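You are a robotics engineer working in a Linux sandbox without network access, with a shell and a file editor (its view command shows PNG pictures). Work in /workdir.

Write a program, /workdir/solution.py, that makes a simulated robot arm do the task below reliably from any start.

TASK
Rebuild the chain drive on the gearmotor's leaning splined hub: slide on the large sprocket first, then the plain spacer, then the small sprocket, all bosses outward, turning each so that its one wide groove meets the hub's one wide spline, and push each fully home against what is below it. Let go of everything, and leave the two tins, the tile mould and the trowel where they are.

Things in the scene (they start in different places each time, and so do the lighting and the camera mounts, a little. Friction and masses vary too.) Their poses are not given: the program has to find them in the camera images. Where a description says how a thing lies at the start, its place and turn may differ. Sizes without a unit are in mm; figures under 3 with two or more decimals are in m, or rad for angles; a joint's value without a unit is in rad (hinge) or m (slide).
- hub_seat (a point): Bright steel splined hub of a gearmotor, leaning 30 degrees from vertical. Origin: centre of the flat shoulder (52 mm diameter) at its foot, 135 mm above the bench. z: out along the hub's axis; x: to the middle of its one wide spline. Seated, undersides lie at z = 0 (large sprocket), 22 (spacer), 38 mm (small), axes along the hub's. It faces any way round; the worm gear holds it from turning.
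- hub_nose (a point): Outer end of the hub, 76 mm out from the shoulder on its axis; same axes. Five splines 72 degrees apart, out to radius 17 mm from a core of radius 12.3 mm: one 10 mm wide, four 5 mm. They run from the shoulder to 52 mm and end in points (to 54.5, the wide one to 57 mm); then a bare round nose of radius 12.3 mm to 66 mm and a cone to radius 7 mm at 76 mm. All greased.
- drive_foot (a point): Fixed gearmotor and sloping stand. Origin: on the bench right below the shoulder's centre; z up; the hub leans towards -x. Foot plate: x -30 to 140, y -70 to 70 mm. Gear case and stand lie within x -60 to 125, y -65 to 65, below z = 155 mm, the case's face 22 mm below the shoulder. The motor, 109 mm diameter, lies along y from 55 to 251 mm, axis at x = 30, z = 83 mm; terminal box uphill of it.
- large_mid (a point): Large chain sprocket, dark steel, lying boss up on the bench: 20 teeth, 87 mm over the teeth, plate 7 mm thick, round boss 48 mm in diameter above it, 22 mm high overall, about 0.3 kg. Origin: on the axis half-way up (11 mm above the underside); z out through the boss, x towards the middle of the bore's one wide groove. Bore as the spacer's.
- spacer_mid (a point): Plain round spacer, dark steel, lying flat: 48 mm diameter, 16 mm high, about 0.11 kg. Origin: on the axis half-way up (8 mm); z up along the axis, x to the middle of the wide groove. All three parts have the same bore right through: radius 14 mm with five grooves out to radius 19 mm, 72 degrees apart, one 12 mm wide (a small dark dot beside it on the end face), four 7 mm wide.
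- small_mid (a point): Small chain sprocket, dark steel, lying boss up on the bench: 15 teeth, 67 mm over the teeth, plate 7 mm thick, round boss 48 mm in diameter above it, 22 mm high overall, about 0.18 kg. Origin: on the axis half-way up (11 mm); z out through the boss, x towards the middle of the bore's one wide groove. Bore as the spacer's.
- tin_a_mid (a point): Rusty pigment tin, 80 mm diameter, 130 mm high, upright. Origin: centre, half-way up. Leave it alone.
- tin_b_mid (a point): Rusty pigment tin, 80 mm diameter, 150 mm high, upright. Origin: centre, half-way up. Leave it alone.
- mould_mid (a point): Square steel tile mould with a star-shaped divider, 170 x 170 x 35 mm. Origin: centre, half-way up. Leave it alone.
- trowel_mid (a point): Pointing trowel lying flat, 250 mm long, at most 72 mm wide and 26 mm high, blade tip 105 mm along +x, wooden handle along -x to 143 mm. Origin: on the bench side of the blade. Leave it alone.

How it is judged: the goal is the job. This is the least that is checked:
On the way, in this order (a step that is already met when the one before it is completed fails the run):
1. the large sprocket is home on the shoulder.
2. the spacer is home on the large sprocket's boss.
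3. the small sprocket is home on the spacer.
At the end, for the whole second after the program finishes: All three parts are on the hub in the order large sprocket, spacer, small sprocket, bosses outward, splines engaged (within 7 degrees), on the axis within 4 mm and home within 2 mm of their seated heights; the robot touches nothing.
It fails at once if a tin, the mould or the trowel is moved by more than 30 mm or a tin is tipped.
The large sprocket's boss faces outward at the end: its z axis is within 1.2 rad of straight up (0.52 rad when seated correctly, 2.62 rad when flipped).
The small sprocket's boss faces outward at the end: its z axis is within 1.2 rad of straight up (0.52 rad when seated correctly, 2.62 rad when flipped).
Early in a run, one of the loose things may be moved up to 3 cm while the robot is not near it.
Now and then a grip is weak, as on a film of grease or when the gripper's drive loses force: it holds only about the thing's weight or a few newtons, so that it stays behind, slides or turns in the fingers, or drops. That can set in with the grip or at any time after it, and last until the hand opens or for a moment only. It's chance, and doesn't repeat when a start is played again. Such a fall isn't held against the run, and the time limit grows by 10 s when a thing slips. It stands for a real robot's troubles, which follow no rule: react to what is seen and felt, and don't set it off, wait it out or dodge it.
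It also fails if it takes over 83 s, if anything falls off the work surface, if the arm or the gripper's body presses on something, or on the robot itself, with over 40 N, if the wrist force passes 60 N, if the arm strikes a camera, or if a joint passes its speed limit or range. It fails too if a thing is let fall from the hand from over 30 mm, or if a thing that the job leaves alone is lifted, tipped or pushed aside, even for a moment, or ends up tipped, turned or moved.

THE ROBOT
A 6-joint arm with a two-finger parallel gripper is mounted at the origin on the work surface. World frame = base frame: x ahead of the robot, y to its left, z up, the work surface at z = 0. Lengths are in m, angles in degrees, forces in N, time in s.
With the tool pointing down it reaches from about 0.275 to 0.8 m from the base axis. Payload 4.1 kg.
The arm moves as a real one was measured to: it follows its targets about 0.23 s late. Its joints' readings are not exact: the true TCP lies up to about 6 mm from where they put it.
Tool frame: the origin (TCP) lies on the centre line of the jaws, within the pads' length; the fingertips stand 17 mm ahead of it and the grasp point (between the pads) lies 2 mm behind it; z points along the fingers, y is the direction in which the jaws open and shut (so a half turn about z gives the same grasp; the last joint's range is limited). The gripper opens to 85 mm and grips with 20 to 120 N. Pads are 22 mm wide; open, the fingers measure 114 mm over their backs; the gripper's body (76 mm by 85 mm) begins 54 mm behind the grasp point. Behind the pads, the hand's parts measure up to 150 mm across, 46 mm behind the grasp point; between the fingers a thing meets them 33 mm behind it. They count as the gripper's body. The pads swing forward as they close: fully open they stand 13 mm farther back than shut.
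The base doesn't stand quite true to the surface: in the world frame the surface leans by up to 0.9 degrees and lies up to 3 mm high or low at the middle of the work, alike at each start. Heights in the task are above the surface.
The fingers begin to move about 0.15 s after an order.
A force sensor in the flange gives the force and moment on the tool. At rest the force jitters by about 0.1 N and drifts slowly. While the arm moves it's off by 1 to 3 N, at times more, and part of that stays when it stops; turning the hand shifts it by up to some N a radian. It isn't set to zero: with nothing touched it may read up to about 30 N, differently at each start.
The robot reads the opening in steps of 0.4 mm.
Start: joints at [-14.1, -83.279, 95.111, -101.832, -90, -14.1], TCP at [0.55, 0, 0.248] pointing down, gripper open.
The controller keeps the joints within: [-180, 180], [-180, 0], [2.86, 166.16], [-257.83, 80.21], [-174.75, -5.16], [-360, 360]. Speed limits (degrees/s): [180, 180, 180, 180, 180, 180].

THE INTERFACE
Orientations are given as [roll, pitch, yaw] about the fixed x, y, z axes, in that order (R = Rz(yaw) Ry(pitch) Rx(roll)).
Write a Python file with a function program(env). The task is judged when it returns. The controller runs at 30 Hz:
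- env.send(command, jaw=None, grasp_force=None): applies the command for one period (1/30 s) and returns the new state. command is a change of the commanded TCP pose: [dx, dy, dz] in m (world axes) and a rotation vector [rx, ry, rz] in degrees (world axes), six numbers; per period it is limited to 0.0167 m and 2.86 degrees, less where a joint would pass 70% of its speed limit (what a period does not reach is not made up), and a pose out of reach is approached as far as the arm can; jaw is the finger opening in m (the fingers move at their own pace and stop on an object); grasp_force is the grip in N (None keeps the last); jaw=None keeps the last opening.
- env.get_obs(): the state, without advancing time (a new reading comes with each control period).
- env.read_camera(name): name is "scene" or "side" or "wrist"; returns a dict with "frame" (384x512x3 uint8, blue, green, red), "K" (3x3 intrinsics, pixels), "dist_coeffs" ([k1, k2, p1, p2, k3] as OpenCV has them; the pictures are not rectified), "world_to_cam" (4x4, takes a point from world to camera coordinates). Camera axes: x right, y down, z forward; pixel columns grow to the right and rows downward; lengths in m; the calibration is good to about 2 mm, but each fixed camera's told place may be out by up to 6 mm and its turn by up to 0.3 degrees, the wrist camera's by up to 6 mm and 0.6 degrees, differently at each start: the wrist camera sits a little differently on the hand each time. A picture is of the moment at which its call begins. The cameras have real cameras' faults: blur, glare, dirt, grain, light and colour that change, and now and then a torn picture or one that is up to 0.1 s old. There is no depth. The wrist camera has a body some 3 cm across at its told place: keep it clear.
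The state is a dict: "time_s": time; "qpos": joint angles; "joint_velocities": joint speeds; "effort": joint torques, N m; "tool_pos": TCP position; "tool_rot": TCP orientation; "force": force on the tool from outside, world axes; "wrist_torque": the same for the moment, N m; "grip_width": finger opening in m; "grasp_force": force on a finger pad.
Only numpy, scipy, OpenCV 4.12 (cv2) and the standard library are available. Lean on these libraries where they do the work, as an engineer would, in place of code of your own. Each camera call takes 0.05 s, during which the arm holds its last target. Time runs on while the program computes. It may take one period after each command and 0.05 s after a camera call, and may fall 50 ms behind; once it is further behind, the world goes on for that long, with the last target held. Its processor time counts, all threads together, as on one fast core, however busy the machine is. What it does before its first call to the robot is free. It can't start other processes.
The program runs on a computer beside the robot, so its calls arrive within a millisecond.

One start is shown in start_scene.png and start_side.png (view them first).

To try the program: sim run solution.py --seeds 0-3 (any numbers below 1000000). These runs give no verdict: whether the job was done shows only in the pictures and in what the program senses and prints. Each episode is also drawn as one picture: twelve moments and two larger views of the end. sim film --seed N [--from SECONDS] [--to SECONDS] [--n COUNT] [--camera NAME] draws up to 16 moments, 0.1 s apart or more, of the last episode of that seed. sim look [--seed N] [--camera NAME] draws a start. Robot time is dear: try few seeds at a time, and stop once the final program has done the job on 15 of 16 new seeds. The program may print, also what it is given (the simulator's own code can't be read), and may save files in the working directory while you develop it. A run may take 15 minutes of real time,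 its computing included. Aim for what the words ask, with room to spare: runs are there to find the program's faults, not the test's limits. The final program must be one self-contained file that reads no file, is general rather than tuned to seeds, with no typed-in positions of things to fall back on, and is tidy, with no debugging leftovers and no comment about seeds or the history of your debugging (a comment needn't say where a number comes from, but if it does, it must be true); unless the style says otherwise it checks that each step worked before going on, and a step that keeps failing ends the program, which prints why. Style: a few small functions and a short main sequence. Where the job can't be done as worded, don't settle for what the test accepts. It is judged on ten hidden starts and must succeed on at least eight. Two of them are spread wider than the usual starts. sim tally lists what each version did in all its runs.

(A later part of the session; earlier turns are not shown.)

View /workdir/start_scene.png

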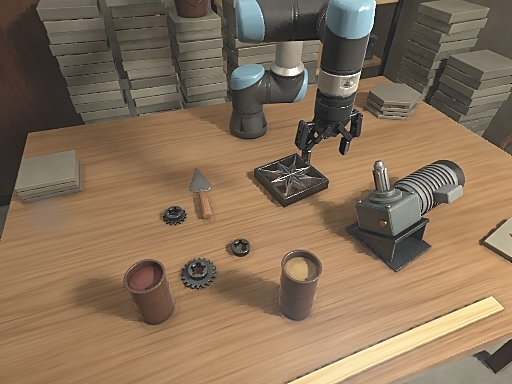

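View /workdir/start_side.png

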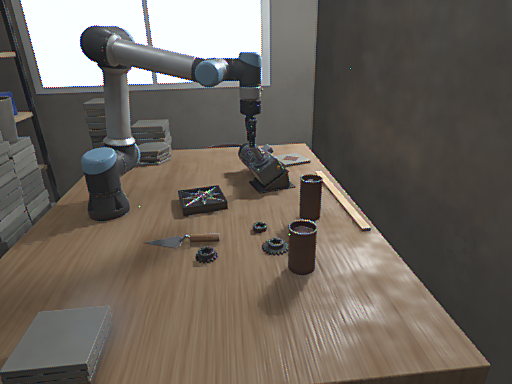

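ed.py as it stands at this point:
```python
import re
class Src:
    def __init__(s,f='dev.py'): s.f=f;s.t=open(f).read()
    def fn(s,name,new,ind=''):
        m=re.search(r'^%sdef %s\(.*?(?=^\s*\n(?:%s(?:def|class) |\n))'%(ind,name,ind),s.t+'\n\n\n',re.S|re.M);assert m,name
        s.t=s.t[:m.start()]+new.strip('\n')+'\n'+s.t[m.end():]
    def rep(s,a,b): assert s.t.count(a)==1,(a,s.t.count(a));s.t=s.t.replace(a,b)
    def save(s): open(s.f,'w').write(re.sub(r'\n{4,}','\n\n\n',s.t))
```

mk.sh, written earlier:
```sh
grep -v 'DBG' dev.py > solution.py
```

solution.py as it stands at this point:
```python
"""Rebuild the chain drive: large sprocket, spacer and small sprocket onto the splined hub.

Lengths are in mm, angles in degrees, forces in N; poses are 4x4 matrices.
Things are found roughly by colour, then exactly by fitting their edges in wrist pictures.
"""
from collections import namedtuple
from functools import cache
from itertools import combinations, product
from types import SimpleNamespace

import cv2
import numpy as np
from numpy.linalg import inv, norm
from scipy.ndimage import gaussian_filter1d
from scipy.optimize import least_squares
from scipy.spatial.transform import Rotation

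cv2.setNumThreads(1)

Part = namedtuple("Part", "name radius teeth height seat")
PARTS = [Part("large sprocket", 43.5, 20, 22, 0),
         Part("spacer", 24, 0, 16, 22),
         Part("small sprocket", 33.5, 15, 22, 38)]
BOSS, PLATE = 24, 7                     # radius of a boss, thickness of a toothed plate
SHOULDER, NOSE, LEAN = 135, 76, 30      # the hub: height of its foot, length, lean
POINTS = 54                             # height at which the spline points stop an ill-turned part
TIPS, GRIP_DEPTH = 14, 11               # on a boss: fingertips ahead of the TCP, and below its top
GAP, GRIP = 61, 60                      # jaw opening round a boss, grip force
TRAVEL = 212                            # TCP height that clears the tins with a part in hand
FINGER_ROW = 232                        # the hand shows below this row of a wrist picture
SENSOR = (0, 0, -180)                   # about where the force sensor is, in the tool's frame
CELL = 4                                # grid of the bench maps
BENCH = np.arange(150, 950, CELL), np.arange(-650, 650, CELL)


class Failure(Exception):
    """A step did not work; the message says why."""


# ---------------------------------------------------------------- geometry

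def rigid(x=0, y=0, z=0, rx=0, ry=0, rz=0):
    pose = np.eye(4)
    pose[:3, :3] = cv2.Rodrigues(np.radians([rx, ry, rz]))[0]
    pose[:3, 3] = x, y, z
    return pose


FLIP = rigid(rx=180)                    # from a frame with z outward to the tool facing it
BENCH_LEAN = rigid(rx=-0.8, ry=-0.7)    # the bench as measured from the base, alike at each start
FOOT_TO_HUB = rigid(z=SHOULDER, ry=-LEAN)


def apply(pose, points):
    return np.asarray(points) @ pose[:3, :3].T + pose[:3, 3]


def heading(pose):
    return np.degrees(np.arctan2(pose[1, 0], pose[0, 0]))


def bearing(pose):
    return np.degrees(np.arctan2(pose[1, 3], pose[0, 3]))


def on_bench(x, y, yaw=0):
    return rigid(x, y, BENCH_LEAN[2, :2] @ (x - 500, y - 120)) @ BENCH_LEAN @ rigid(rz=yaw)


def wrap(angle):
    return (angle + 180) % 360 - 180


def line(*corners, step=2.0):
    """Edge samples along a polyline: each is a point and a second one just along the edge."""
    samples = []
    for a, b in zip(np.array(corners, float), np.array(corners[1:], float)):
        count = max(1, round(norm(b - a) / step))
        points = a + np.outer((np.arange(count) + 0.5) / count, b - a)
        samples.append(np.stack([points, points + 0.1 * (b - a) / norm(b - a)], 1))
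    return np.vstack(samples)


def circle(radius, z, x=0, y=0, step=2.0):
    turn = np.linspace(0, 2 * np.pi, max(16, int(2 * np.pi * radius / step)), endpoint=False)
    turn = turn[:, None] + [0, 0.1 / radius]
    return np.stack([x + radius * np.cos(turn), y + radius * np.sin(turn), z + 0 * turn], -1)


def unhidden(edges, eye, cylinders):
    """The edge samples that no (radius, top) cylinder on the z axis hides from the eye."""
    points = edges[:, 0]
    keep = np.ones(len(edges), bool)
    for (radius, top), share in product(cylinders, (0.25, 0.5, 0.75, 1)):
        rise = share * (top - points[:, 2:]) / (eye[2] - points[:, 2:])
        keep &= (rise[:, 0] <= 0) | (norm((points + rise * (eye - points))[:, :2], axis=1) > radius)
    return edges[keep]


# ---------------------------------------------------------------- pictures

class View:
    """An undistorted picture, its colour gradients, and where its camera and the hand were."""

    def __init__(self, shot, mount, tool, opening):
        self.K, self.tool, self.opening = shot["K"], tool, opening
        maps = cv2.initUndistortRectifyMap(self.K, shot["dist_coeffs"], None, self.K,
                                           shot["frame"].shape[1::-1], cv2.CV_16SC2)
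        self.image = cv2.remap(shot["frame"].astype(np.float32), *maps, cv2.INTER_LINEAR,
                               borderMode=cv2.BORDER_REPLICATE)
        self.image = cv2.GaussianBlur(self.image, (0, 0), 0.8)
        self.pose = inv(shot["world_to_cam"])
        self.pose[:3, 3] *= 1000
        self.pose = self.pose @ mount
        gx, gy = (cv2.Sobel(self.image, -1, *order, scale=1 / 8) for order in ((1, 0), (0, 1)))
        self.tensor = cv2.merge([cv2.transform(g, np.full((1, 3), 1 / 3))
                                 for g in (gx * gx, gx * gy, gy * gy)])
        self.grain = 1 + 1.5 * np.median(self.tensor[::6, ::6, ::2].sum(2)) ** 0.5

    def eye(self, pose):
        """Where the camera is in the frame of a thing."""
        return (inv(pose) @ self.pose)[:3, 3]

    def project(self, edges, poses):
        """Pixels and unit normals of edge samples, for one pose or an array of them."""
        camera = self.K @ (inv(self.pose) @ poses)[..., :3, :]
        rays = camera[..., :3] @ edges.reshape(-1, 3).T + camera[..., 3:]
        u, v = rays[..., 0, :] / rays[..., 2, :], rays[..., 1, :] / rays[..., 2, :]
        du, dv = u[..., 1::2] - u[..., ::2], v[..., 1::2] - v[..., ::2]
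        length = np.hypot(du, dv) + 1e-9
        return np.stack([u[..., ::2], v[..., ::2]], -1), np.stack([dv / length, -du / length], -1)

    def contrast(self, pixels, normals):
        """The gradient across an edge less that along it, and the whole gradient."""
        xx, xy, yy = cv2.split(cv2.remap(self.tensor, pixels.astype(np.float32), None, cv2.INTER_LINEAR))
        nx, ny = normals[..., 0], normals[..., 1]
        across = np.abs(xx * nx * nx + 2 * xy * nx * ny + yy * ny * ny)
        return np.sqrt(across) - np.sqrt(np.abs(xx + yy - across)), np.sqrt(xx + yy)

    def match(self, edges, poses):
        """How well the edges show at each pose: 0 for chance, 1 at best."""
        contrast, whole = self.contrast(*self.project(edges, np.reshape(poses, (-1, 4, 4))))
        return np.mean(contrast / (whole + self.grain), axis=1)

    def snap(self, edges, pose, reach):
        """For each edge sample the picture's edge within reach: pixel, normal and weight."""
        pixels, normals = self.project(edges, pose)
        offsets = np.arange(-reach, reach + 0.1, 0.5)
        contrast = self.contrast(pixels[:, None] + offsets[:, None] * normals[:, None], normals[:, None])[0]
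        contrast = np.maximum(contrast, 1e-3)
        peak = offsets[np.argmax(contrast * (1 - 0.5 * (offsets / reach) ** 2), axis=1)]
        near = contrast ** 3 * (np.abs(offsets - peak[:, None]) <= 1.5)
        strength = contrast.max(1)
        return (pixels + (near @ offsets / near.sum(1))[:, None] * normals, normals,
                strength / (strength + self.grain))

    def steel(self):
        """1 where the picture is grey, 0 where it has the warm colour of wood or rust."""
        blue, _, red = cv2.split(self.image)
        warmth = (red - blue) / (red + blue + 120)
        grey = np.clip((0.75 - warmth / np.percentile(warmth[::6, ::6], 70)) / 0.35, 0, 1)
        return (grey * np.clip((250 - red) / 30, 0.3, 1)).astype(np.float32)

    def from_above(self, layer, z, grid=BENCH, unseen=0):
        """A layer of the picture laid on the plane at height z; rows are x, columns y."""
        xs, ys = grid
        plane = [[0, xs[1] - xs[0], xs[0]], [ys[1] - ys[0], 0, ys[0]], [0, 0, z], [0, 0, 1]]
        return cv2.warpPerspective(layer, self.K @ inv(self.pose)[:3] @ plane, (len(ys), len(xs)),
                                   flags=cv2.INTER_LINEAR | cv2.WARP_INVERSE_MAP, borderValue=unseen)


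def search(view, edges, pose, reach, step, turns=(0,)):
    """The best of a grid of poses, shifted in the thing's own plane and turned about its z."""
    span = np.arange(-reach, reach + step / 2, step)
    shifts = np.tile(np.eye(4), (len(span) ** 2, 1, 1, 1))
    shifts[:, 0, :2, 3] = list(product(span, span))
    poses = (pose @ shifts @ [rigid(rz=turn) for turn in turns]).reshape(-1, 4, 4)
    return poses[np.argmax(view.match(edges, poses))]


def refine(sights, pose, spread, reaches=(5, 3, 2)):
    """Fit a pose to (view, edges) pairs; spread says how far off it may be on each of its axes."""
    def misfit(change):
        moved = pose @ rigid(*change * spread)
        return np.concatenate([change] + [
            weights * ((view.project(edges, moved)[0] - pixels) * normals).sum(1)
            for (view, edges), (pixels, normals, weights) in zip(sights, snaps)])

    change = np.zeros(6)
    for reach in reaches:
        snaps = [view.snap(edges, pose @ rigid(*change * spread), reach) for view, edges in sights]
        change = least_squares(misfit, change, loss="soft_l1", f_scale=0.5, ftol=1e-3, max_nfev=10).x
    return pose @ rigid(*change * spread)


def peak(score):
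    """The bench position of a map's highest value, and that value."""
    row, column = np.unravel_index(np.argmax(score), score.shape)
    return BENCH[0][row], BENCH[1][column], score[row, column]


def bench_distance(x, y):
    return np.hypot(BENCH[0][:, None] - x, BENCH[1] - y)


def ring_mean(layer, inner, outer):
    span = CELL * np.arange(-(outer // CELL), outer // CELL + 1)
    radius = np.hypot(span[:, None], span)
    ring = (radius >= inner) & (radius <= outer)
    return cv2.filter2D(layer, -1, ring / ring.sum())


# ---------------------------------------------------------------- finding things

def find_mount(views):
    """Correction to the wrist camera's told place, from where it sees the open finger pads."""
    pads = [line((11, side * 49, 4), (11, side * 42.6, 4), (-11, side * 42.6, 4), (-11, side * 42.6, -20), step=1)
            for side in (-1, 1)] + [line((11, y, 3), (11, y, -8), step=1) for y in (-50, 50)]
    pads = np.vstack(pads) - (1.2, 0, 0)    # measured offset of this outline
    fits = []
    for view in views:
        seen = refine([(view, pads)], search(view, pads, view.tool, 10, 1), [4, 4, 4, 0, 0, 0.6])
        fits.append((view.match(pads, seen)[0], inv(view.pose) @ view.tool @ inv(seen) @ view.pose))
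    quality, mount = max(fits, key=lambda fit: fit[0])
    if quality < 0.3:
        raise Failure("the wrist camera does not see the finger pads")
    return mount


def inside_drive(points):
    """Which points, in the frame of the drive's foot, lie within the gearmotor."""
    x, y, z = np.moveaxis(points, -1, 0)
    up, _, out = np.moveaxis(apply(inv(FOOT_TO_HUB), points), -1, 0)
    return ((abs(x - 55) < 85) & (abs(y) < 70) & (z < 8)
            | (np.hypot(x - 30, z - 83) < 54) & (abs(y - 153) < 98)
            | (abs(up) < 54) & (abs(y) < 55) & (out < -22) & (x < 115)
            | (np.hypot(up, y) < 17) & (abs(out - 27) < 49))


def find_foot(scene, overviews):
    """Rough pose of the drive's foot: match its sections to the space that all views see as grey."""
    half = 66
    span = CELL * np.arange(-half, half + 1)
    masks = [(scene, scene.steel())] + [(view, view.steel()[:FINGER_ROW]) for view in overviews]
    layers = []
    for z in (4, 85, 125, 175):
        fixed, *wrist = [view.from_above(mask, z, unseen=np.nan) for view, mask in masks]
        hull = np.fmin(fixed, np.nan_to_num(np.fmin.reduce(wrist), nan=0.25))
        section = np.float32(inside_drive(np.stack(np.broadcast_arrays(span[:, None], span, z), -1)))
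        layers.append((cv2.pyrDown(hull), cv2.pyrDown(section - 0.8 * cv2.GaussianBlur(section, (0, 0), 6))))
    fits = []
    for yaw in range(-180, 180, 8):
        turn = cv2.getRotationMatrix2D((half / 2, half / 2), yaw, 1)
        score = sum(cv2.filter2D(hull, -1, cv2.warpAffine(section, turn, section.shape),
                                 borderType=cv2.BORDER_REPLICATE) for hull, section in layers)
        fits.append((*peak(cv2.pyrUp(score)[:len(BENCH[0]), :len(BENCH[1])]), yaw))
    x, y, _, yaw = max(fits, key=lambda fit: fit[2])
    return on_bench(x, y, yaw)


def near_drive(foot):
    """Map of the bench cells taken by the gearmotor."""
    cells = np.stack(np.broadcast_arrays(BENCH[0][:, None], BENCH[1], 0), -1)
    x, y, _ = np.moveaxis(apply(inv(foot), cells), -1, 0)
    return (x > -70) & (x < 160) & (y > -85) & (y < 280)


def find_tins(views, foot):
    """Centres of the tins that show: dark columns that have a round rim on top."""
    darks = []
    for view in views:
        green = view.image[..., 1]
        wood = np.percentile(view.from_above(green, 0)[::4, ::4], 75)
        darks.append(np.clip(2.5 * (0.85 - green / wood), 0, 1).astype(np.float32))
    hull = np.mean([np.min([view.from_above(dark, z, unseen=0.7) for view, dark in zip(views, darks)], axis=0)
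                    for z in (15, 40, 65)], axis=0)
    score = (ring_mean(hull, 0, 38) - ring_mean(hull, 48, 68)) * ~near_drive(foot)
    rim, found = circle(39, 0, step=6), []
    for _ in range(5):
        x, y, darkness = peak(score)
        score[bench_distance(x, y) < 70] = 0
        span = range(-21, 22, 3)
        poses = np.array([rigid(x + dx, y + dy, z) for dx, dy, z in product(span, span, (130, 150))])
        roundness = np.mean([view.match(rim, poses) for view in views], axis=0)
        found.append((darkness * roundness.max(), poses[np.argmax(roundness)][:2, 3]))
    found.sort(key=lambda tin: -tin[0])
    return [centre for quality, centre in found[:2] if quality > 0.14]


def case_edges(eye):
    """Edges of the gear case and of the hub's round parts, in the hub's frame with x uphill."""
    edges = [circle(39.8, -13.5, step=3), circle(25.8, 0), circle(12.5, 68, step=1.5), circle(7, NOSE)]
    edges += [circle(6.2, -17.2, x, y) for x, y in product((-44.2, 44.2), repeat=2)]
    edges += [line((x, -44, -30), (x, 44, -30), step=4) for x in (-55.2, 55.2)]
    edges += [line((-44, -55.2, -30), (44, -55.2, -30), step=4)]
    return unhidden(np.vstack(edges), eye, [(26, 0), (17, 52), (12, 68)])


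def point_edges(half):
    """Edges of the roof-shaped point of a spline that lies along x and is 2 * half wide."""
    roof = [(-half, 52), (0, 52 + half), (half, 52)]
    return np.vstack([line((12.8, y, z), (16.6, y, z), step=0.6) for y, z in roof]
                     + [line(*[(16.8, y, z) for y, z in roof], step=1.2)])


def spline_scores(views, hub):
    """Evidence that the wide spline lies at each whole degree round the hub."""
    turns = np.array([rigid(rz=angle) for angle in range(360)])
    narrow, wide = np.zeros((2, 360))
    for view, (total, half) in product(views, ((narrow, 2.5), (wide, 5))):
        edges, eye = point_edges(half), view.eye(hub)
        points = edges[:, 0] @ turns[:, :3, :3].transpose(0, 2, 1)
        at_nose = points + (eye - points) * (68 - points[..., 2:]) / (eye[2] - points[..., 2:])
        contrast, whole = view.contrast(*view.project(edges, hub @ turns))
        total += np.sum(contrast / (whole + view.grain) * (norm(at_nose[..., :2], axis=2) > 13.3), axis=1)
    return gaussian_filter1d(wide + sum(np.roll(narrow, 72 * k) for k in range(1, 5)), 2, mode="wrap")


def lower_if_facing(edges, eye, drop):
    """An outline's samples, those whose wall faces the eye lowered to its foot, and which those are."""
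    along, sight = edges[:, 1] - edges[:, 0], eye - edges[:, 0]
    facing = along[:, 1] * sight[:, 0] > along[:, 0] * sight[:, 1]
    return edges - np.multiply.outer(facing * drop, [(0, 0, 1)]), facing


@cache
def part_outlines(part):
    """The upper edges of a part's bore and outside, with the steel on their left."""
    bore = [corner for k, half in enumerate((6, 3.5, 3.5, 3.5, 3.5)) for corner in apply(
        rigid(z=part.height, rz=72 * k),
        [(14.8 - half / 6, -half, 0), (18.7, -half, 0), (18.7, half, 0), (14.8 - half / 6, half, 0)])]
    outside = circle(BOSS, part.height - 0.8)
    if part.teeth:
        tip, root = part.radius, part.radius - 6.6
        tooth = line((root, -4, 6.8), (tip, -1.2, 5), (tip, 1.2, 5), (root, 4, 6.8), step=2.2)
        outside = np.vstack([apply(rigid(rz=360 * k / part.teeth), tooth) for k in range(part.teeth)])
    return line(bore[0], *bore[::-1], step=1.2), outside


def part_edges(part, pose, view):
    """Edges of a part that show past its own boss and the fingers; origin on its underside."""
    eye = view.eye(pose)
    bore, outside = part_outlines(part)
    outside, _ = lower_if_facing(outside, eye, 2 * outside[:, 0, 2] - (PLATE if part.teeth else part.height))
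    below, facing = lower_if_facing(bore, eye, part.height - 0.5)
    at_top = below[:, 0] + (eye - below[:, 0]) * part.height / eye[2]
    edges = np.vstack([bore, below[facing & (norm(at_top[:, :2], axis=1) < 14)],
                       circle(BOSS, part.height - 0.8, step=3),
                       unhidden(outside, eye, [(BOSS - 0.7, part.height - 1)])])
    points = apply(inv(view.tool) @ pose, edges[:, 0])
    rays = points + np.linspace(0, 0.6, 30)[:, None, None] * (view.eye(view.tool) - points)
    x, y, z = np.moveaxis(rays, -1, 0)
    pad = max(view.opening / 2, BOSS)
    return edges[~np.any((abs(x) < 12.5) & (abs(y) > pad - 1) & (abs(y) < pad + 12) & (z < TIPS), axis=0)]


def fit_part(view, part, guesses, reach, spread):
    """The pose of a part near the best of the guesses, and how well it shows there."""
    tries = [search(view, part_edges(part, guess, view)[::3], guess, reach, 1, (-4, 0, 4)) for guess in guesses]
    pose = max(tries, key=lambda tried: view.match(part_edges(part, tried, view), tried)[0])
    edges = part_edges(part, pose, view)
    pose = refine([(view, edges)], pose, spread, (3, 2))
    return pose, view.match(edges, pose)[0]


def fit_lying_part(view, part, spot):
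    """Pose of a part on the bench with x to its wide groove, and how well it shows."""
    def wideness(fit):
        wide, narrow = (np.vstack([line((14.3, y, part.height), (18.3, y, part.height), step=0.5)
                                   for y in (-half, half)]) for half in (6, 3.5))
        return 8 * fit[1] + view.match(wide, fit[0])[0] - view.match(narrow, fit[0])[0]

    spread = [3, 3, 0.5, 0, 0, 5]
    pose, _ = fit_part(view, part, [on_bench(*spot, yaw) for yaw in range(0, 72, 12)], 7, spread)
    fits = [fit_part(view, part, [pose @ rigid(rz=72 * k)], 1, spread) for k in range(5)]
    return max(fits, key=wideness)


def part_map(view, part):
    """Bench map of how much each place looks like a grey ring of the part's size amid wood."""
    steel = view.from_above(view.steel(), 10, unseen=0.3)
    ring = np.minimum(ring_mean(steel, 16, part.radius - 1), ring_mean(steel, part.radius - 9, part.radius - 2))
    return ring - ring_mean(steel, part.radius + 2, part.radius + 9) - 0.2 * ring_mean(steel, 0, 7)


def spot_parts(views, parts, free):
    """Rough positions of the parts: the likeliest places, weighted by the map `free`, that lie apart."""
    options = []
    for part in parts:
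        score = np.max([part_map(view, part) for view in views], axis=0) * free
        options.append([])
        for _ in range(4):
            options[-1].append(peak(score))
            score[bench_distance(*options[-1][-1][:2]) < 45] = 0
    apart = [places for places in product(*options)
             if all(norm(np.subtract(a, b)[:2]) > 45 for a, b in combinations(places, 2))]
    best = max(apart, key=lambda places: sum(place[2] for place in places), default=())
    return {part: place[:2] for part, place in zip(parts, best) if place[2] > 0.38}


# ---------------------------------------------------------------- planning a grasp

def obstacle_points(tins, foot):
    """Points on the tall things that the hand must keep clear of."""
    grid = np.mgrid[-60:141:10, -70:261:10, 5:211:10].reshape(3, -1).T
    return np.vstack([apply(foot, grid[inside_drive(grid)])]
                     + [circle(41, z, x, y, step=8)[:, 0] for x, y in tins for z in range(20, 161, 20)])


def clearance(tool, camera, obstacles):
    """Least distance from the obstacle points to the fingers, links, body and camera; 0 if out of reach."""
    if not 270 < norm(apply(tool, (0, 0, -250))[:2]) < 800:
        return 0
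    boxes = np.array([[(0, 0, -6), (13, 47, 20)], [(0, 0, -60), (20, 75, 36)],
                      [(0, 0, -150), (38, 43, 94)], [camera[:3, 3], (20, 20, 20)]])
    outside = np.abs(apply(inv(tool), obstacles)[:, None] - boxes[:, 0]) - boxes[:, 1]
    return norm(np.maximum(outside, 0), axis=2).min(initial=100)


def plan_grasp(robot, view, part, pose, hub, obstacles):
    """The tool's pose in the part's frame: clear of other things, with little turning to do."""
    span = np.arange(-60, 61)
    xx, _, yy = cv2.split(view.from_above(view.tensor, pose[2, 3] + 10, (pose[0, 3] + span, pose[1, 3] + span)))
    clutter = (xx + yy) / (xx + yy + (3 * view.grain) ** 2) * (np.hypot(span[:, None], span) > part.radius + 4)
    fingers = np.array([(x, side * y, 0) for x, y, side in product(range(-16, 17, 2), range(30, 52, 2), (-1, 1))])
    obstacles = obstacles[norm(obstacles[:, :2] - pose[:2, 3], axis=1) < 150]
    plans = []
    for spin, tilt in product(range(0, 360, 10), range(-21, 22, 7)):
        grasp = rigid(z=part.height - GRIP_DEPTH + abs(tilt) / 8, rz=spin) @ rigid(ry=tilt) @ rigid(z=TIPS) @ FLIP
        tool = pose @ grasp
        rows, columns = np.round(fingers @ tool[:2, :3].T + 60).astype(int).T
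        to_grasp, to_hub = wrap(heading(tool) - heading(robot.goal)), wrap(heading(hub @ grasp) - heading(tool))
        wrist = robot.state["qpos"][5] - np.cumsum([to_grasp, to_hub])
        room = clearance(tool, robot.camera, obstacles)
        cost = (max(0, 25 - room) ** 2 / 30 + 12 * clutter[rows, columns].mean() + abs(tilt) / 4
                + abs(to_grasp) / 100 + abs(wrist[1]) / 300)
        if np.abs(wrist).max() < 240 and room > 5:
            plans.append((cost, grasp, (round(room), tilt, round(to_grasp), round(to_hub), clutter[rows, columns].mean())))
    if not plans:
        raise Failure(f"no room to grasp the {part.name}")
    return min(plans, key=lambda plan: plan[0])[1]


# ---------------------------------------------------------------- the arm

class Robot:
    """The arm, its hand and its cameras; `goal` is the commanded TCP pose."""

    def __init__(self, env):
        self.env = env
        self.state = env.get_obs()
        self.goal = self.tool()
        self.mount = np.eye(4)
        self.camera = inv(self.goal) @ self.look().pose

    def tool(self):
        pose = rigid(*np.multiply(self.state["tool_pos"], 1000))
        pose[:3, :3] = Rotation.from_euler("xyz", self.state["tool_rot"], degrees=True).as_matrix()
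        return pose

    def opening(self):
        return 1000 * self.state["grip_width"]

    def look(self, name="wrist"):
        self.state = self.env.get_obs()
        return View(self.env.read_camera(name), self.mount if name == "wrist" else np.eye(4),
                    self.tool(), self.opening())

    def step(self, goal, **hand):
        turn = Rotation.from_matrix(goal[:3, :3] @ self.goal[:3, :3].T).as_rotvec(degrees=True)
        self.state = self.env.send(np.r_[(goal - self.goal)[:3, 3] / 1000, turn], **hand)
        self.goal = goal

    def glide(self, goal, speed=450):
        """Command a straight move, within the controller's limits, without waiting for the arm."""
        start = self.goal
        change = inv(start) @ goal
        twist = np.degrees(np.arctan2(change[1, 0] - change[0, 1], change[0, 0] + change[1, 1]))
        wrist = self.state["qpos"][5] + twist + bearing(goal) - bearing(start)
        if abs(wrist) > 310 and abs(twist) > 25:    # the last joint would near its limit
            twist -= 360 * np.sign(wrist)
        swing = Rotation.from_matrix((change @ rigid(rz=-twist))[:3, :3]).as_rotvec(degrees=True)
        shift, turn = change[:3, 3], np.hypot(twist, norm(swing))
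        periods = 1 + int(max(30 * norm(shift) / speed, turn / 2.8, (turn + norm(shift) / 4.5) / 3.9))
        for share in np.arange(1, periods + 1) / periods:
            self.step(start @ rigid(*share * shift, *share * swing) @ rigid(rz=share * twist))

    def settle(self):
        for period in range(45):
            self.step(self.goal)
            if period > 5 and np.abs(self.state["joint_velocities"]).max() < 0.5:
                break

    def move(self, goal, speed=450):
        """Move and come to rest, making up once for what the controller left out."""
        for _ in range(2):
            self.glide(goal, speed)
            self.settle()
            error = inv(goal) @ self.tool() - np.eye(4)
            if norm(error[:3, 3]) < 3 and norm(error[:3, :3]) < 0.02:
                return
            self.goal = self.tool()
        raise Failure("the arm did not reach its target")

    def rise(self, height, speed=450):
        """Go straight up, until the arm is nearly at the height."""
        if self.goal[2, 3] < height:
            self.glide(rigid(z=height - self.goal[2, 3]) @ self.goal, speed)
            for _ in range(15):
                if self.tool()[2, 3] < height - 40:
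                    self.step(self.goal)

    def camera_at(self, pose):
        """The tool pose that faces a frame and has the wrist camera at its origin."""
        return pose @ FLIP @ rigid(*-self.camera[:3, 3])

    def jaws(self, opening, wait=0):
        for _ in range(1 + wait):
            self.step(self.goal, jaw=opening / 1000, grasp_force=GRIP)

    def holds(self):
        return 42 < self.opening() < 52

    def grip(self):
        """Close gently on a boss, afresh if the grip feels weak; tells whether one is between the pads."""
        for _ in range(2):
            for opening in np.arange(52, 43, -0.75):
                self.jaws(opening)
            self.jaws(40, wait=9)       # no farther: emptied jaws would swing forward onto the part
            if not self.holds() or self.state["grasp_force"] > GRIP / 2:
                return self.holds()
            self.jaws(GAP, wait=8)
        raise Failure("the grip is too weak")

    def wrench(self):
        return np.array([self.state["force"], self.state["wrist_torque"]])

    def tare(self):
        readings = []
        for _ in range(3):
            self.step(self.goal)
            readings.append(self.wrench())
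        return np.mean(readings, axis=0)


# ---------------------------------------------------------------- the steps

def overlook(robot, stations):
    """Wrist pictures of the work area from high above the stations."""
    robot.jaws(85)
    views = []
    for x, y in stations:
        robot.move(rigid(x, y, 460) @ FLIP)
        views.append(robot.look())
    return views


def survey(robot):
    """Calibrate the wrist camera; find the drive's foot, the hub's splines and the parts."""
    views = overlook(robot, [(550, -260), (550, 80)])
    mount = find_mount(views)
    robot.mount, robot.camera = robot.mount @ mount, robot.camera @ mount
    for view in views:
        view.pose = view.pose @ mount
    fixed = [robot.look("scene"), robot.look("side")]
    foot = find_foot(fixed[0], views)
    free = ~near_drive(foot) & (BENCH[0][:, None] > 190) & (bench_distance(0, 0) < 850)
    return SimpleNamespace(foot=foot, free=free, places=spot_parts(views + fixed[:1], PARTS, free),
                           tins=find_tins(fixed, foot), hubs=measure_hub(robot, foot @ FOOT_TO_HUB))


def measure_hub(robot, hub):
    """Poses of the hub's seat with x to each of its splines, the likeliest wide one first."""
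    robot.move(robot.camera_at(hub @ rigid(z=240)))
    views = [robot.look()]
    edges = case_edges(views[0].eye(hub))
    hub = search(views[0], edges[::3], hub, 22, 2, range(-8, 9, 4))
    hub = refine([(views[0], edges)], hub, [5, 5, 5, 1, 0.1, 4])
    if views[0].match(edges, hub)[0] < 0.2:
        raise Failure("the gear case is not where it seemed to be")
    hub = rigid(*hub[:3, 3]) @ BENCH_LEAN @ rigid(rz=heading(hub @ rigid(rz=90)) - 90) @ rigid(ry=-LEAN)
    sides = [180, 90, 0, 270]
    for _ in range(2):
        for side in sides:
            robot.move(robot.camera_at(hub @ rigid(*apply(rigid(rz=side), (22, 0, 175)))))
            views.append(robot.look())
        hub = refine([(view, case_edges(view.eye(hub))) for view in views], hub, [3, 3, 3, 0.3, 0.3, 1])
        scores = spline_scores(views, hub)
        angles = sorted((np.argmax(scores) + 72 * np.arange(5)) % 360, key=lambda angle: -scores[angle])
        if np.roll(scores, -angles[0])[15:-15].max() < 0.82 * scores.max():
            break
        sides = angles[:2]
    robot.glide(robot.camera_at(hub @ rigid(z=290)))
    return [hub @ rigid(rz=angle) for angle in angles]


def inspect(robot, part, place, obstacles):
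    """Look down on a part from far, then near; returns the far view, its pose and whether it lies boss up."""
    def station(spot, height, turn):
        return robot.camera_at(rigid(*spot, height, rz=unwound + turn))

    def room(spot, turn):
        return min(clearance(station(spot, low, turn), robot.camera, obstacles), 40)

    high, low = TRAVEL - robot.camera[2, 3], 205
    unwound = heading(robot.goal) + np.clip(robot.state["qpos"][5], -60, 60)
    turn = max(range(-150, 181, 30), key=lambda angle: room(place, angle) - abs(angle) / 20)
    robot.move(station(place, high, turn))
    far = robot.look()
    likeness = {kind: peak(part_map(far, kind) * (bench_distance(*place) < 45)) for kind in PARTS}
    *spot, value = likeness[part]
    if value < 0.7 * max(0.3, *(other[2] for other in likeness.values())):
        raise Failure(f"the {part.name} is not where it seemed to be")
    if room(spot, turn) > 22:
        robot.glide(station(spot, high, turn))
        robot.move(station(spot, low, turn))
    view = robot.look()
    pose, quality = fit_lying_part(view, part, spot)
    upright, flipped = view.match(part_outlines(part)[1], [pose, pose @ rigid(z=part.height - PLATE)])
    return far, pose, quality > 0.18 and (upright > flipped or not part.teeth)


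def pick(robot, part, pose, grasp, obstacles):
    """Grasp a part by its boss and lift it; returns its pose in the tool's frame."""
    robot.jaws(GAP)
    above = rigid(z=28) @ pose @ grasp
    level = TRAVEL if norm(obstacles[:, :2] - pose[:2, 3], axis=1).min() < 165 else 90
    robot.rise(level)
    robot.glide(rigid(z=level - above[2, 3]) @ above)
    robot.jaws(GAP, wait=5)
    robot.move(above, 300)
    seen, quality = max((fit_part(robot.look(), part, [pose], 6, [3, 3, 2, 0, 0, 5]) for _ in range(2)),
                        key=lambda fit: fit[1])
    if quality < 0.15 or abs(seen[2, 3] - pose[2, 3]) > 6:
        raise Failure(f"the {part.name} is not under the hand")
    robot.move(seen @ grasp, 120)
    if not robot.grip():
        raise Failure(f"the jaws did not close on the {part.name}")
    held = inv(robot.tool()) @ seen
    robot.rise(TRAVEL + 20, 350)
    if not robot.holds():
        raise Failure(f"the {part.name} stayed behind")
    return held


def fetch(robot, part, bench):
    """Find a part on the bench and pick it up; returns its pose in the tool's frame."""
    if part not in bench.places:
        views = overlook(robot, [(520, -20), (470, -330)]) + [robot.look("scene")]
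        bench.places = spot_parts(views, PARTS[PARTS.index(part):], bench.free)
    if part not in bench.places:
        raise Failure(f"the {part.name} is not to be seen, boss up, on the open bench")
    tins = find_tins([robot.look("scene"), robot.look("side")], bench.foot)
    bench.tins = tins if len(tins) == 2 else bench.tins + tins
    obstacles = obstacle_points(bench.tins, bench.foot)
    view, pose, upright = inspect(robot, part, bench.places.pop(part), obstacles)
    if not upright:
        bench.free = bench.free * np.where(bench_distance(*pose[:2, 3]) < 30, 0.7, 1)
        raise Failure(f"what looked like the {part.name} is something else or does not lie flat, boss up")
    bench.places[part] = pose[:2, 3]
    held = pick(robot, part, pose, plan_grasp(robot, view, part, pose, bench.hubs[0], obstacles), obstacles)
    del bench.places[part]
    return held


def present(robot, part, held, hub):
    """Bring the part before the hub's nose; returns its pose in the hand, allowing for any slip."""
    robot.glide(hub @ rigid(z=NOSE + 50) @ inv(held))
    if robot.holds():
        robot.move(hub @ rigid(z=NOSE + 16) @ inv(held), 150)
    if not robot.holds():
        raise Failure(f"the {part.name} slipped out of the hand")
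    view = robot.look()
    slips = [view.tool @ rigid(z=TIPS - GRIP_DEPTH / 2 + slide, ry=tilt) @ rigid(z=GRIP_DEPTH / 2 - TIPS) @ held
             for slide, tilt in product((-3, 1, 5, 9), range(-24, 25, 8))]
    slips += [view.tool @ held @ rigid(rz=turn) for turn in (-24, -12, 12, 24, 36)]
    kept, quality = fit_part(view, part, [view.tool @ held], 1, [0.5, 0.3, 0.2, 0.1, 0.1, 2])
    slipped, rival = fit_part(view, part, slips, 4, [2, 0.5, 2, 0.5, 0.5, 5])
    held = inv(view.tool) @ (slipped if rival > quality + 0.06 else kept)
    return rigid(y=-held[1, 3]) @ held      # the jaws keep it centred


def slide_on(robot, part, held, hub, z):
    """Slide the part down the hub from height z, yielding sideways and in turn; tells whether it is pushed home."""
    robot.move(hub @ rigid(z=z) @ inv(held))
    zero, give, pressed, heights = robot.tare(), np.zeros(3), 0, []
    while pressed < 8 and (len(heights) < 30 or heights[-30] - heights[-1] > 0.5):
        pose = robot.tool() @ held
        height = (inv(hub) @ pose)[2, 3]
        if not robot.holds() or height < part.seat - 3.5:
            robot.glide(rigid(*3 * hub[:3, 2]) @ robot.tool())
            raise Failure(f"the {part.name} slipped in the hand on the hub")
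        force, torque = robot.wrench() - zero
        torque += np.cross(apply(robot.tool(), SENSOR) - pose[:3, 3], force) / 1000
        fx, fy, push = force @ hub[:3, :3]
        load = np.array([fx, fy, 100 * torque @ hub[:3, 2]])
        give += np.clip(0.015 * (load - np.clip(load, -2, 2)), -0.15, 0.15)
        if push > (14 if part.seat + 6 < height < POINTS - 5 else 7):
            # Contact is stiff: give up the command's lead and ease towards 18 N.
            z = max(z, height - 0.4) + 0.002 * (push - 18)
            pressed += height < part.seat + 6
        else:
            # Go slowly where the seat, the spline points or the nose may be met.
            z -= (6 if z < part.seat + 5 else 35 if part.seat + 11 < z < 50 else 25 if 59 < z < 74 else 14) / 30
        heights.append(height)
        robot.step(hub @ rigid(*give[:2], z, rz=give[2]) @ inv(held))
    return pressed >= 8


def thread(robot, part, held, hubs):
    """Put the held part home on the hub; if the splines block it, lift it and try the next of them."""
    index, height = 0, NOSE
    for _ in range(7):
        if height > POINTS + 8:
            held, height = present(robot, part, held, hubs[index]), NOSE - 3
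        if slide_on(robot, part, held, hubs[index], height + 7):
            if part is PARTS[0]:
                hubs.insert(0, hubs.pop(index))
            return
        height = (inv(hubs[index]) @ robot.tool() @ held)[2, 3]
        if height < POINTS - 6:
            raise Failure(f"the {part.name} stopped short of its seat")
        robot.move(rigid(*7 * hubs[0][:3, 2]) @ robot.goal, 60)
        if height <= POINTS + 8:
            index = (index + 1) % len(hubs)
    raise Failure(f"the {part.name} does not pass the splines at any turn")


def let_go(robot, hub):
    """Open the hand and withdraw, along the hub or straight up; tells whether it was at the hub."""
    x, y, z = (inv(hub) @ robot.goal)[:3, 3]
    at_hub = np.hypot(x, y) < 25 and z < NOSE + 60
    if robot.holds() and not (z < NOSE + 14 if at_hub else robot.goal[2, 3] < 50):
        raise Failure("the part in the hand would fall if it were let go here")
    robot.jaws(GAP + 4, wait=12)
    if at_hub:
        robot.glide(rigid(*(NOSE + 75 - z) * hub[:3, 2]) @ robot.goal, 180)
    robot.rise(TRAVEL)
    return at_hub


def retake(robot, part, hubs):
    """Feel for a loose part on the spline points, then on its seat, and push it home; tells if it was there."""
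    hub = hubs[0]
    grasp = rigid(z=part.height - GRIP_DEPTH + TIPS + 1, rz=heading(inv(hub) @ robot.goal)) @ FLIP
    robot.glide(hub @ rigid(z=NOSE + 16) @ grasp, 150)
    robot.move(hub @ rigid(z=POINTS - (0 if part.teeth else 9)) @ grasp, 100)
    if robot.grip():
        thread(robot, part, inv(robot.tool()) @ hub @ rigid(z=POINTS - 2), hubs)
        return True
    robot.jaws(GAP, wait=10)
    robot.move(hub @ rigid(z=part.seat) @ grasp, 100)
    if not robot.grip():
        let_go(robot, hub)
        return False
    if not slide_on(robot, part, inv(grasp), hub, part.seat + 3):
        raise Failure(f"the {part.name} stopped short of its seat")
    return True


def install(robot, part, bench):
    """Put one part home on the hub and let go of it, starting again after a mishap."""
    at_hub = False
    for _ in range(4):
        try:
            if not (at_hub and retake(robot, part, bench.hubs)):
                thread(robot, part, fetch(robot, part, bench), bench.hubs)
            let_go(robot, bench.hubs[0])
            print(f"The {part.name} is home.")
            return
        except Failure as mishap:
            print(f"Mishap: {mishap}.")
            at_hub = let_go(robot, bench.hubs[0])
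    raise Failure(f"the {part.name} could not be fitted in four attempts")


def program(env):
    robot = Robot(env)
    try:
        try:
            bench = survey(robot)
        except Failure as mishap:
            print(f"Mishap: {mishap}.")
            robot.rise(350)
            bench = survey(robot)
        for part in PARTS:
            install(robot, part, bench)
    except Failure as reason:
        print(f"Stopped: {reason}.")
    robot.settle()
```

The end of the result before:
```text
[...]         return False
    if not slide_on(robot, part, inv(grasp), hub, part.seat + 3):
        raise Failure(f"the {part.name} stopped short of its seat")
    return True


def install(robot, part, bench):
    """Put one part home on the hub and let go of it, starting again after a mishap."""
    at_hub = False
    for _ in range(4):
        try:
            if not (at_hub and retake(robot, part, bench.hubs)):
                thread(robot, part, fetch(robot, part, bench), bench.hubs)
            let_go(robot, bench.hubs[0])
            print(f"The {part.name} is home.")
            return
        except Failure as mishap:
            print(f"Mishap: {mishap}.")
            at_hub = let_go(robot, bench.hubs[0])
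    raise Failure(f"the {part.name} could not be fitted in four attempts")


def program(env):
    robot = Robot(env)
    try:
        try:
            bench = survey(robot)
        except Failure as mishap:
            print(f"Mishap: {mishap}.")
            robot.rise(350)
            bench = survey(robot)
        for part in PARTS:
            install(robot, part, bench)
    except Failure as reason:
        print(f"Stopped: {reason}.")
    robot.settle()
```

```bash
cd /workdir; python3 - <<'E'
from ed import *
s=Src()
s.rep("plans.append((cost, grasp, (round(room), tilt, round(to_grasp), round(to_hub), clutter[rows, columns].mean())))","plans.append((cost, grasp))")
s.rep('''    print("DBG grasp", min(plans, key=lambda plan: plan[0])[2])\n''','')
s.rep('''def find_tins(views, foot):
    """Centres of the tins that show: dark columns that have a round rim on top."""''','''def find_tins(views, foot, earlier=()):
    """Centres of the two tins, dark columns with a round rim; if they show poorly, the earlier ones too."""''')
s.rep("return [centre for quality, centre in found[:2] if quality > 0.14]","return [centre for _, centre in found[:2]] + (list(earlier) if found[1][0] < 0.14 else [])")
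s.rep('''    tins = find_tins([robot.look("scene"), robot.look("side")], bench.foot)
    bench.tins = tins if len(tins) == 2 else bench.tins + tins
''','''    bench.tins = find_tins([robot.look("scene"), robot.look("side")], bench.foot, bench.tins)
''')
s.rep('''        load = np.array([fx, fy, 100 * torque @ hub[:3, 2]])
''','''        load = np.array([fx, fy, 100 * torque @ hub[:3, 2]])    # N, N, N cm
''')
s.rep('''        sides = angles[:2]
''','''        sides = angles[:2]      # in doubt, look at the two likeliest splines from their own sides
''')
s.save()
E
sh mk.sh; grep -n "TRACE\|DBG\|seed\|open(" solution.py; awk 'length>120' solution.py; sim run solution.py --seeds 100-107 | tee f1.log
```

```text
seed 100: ran (56.88 s, 0.37 s of it while the program computed)
  peaks (forces smoothed over 0.04 s; joint_speed as a share of its limit): {'wrist_N': 22.9, 'joint_speed': 0.58}
  printed:
    The large sprocket is home.
    The spacer is home.
    The small sprocket is home.
seed 101: ran (56.88 s, 0.33 s of it while the program computed)
  peaks (forces smoothed over 0.04 s; joint_speed as a share of its limit): {'wrist_N': 16.97, 'joint_speed': 0.54}
  printed:
    The large sprocket is home.
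    The spacer is home.
    The small sprocket is home.
seed 102: ran (64.36 s, 0.38 s of it while the program computed)
  peaks (forces smoothed over 0.04 s; joint_speed as a share of its limit): {'wrist_N': 12.82, 'joint_speed': 0.59}
  printed:
    The large sprocket is home.
    The spacer is home.
    Mishap: the small sprocket slipped in the hand on the hub.
    The small sprocket is home.
seed 103: ran (57.17 s, 0.32 s of it while the program computed)
  peaks (forces smoothed over 0.04 s; joint_speed as a share of its limit): {'wrist_N': 21.98, 'joint_speed': 0.54}
  printed:
    The large sprocket is home.
    The spacer is home.
    The small sprocket is home.
seed 104: ran (54.82 s, 0.3 s of it while the program computed)
  peaks (forces smoothed over 0.04 s; joint_speed as a share of its limit): {'wrist_N': 15.91, 'joint_speed': 0.62}
  printed:
    The large sprocket is home.
    The spacer is home.
    The small sprocket is home.
seed 105: ran (59.17 s, 0.32 s of it while the program computed)
  peaks (forces smoothed over 0.04 s; joint_speed as a share of its limit): {'wrist_N': 20.51, 'joint_speed': 0.57}
  printed:
    The large sprocket is home.
    The spacer is home.
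    The small sprocket is home.
seed 106: ran (56.37 s, 0.32 s of it while the program computed)
  peaks (forces smoothed over 0.04 s; joint_speed as a share of its limit): {'wrist_N': 12.59, 'joint_speed': 0.57}
  printed:
    The large sprocket is home.
    The spacer is home.
    The small sprocket is home.
seed 107: ran (57.42 s, 0.3 s of it while the program computed)
  peaks (forces smoothed over 0.04 s; joint_speed as a share of its limit): {'wrist_N': 17.02, 'joint_speed': 0.55}
  printed:
    The large sprocket is home.
    The spacer is home.
    The small sprocket is home.
seed 100 drawn, picture: /workdir/pics/film_61_100.png
seed 101 drawn, picture: /workdir/pics/film_61_101.png
seed 102 drawn, picture: /workdir/pics/film_61_102.png
seed 103 drawn, picture: /workdir/pics/film_61_103.png
seed 104 drawn, picture: /workdir/pics/film_61_104.png
seed 105 drawn, picture: /workdir/pics/film_61_105.png
seed 106 drawn, picture: /workdir/pics/film_61_106.png
seed 107 drawn, picture: /workdir/pics/film_61_107.png
8 run
```

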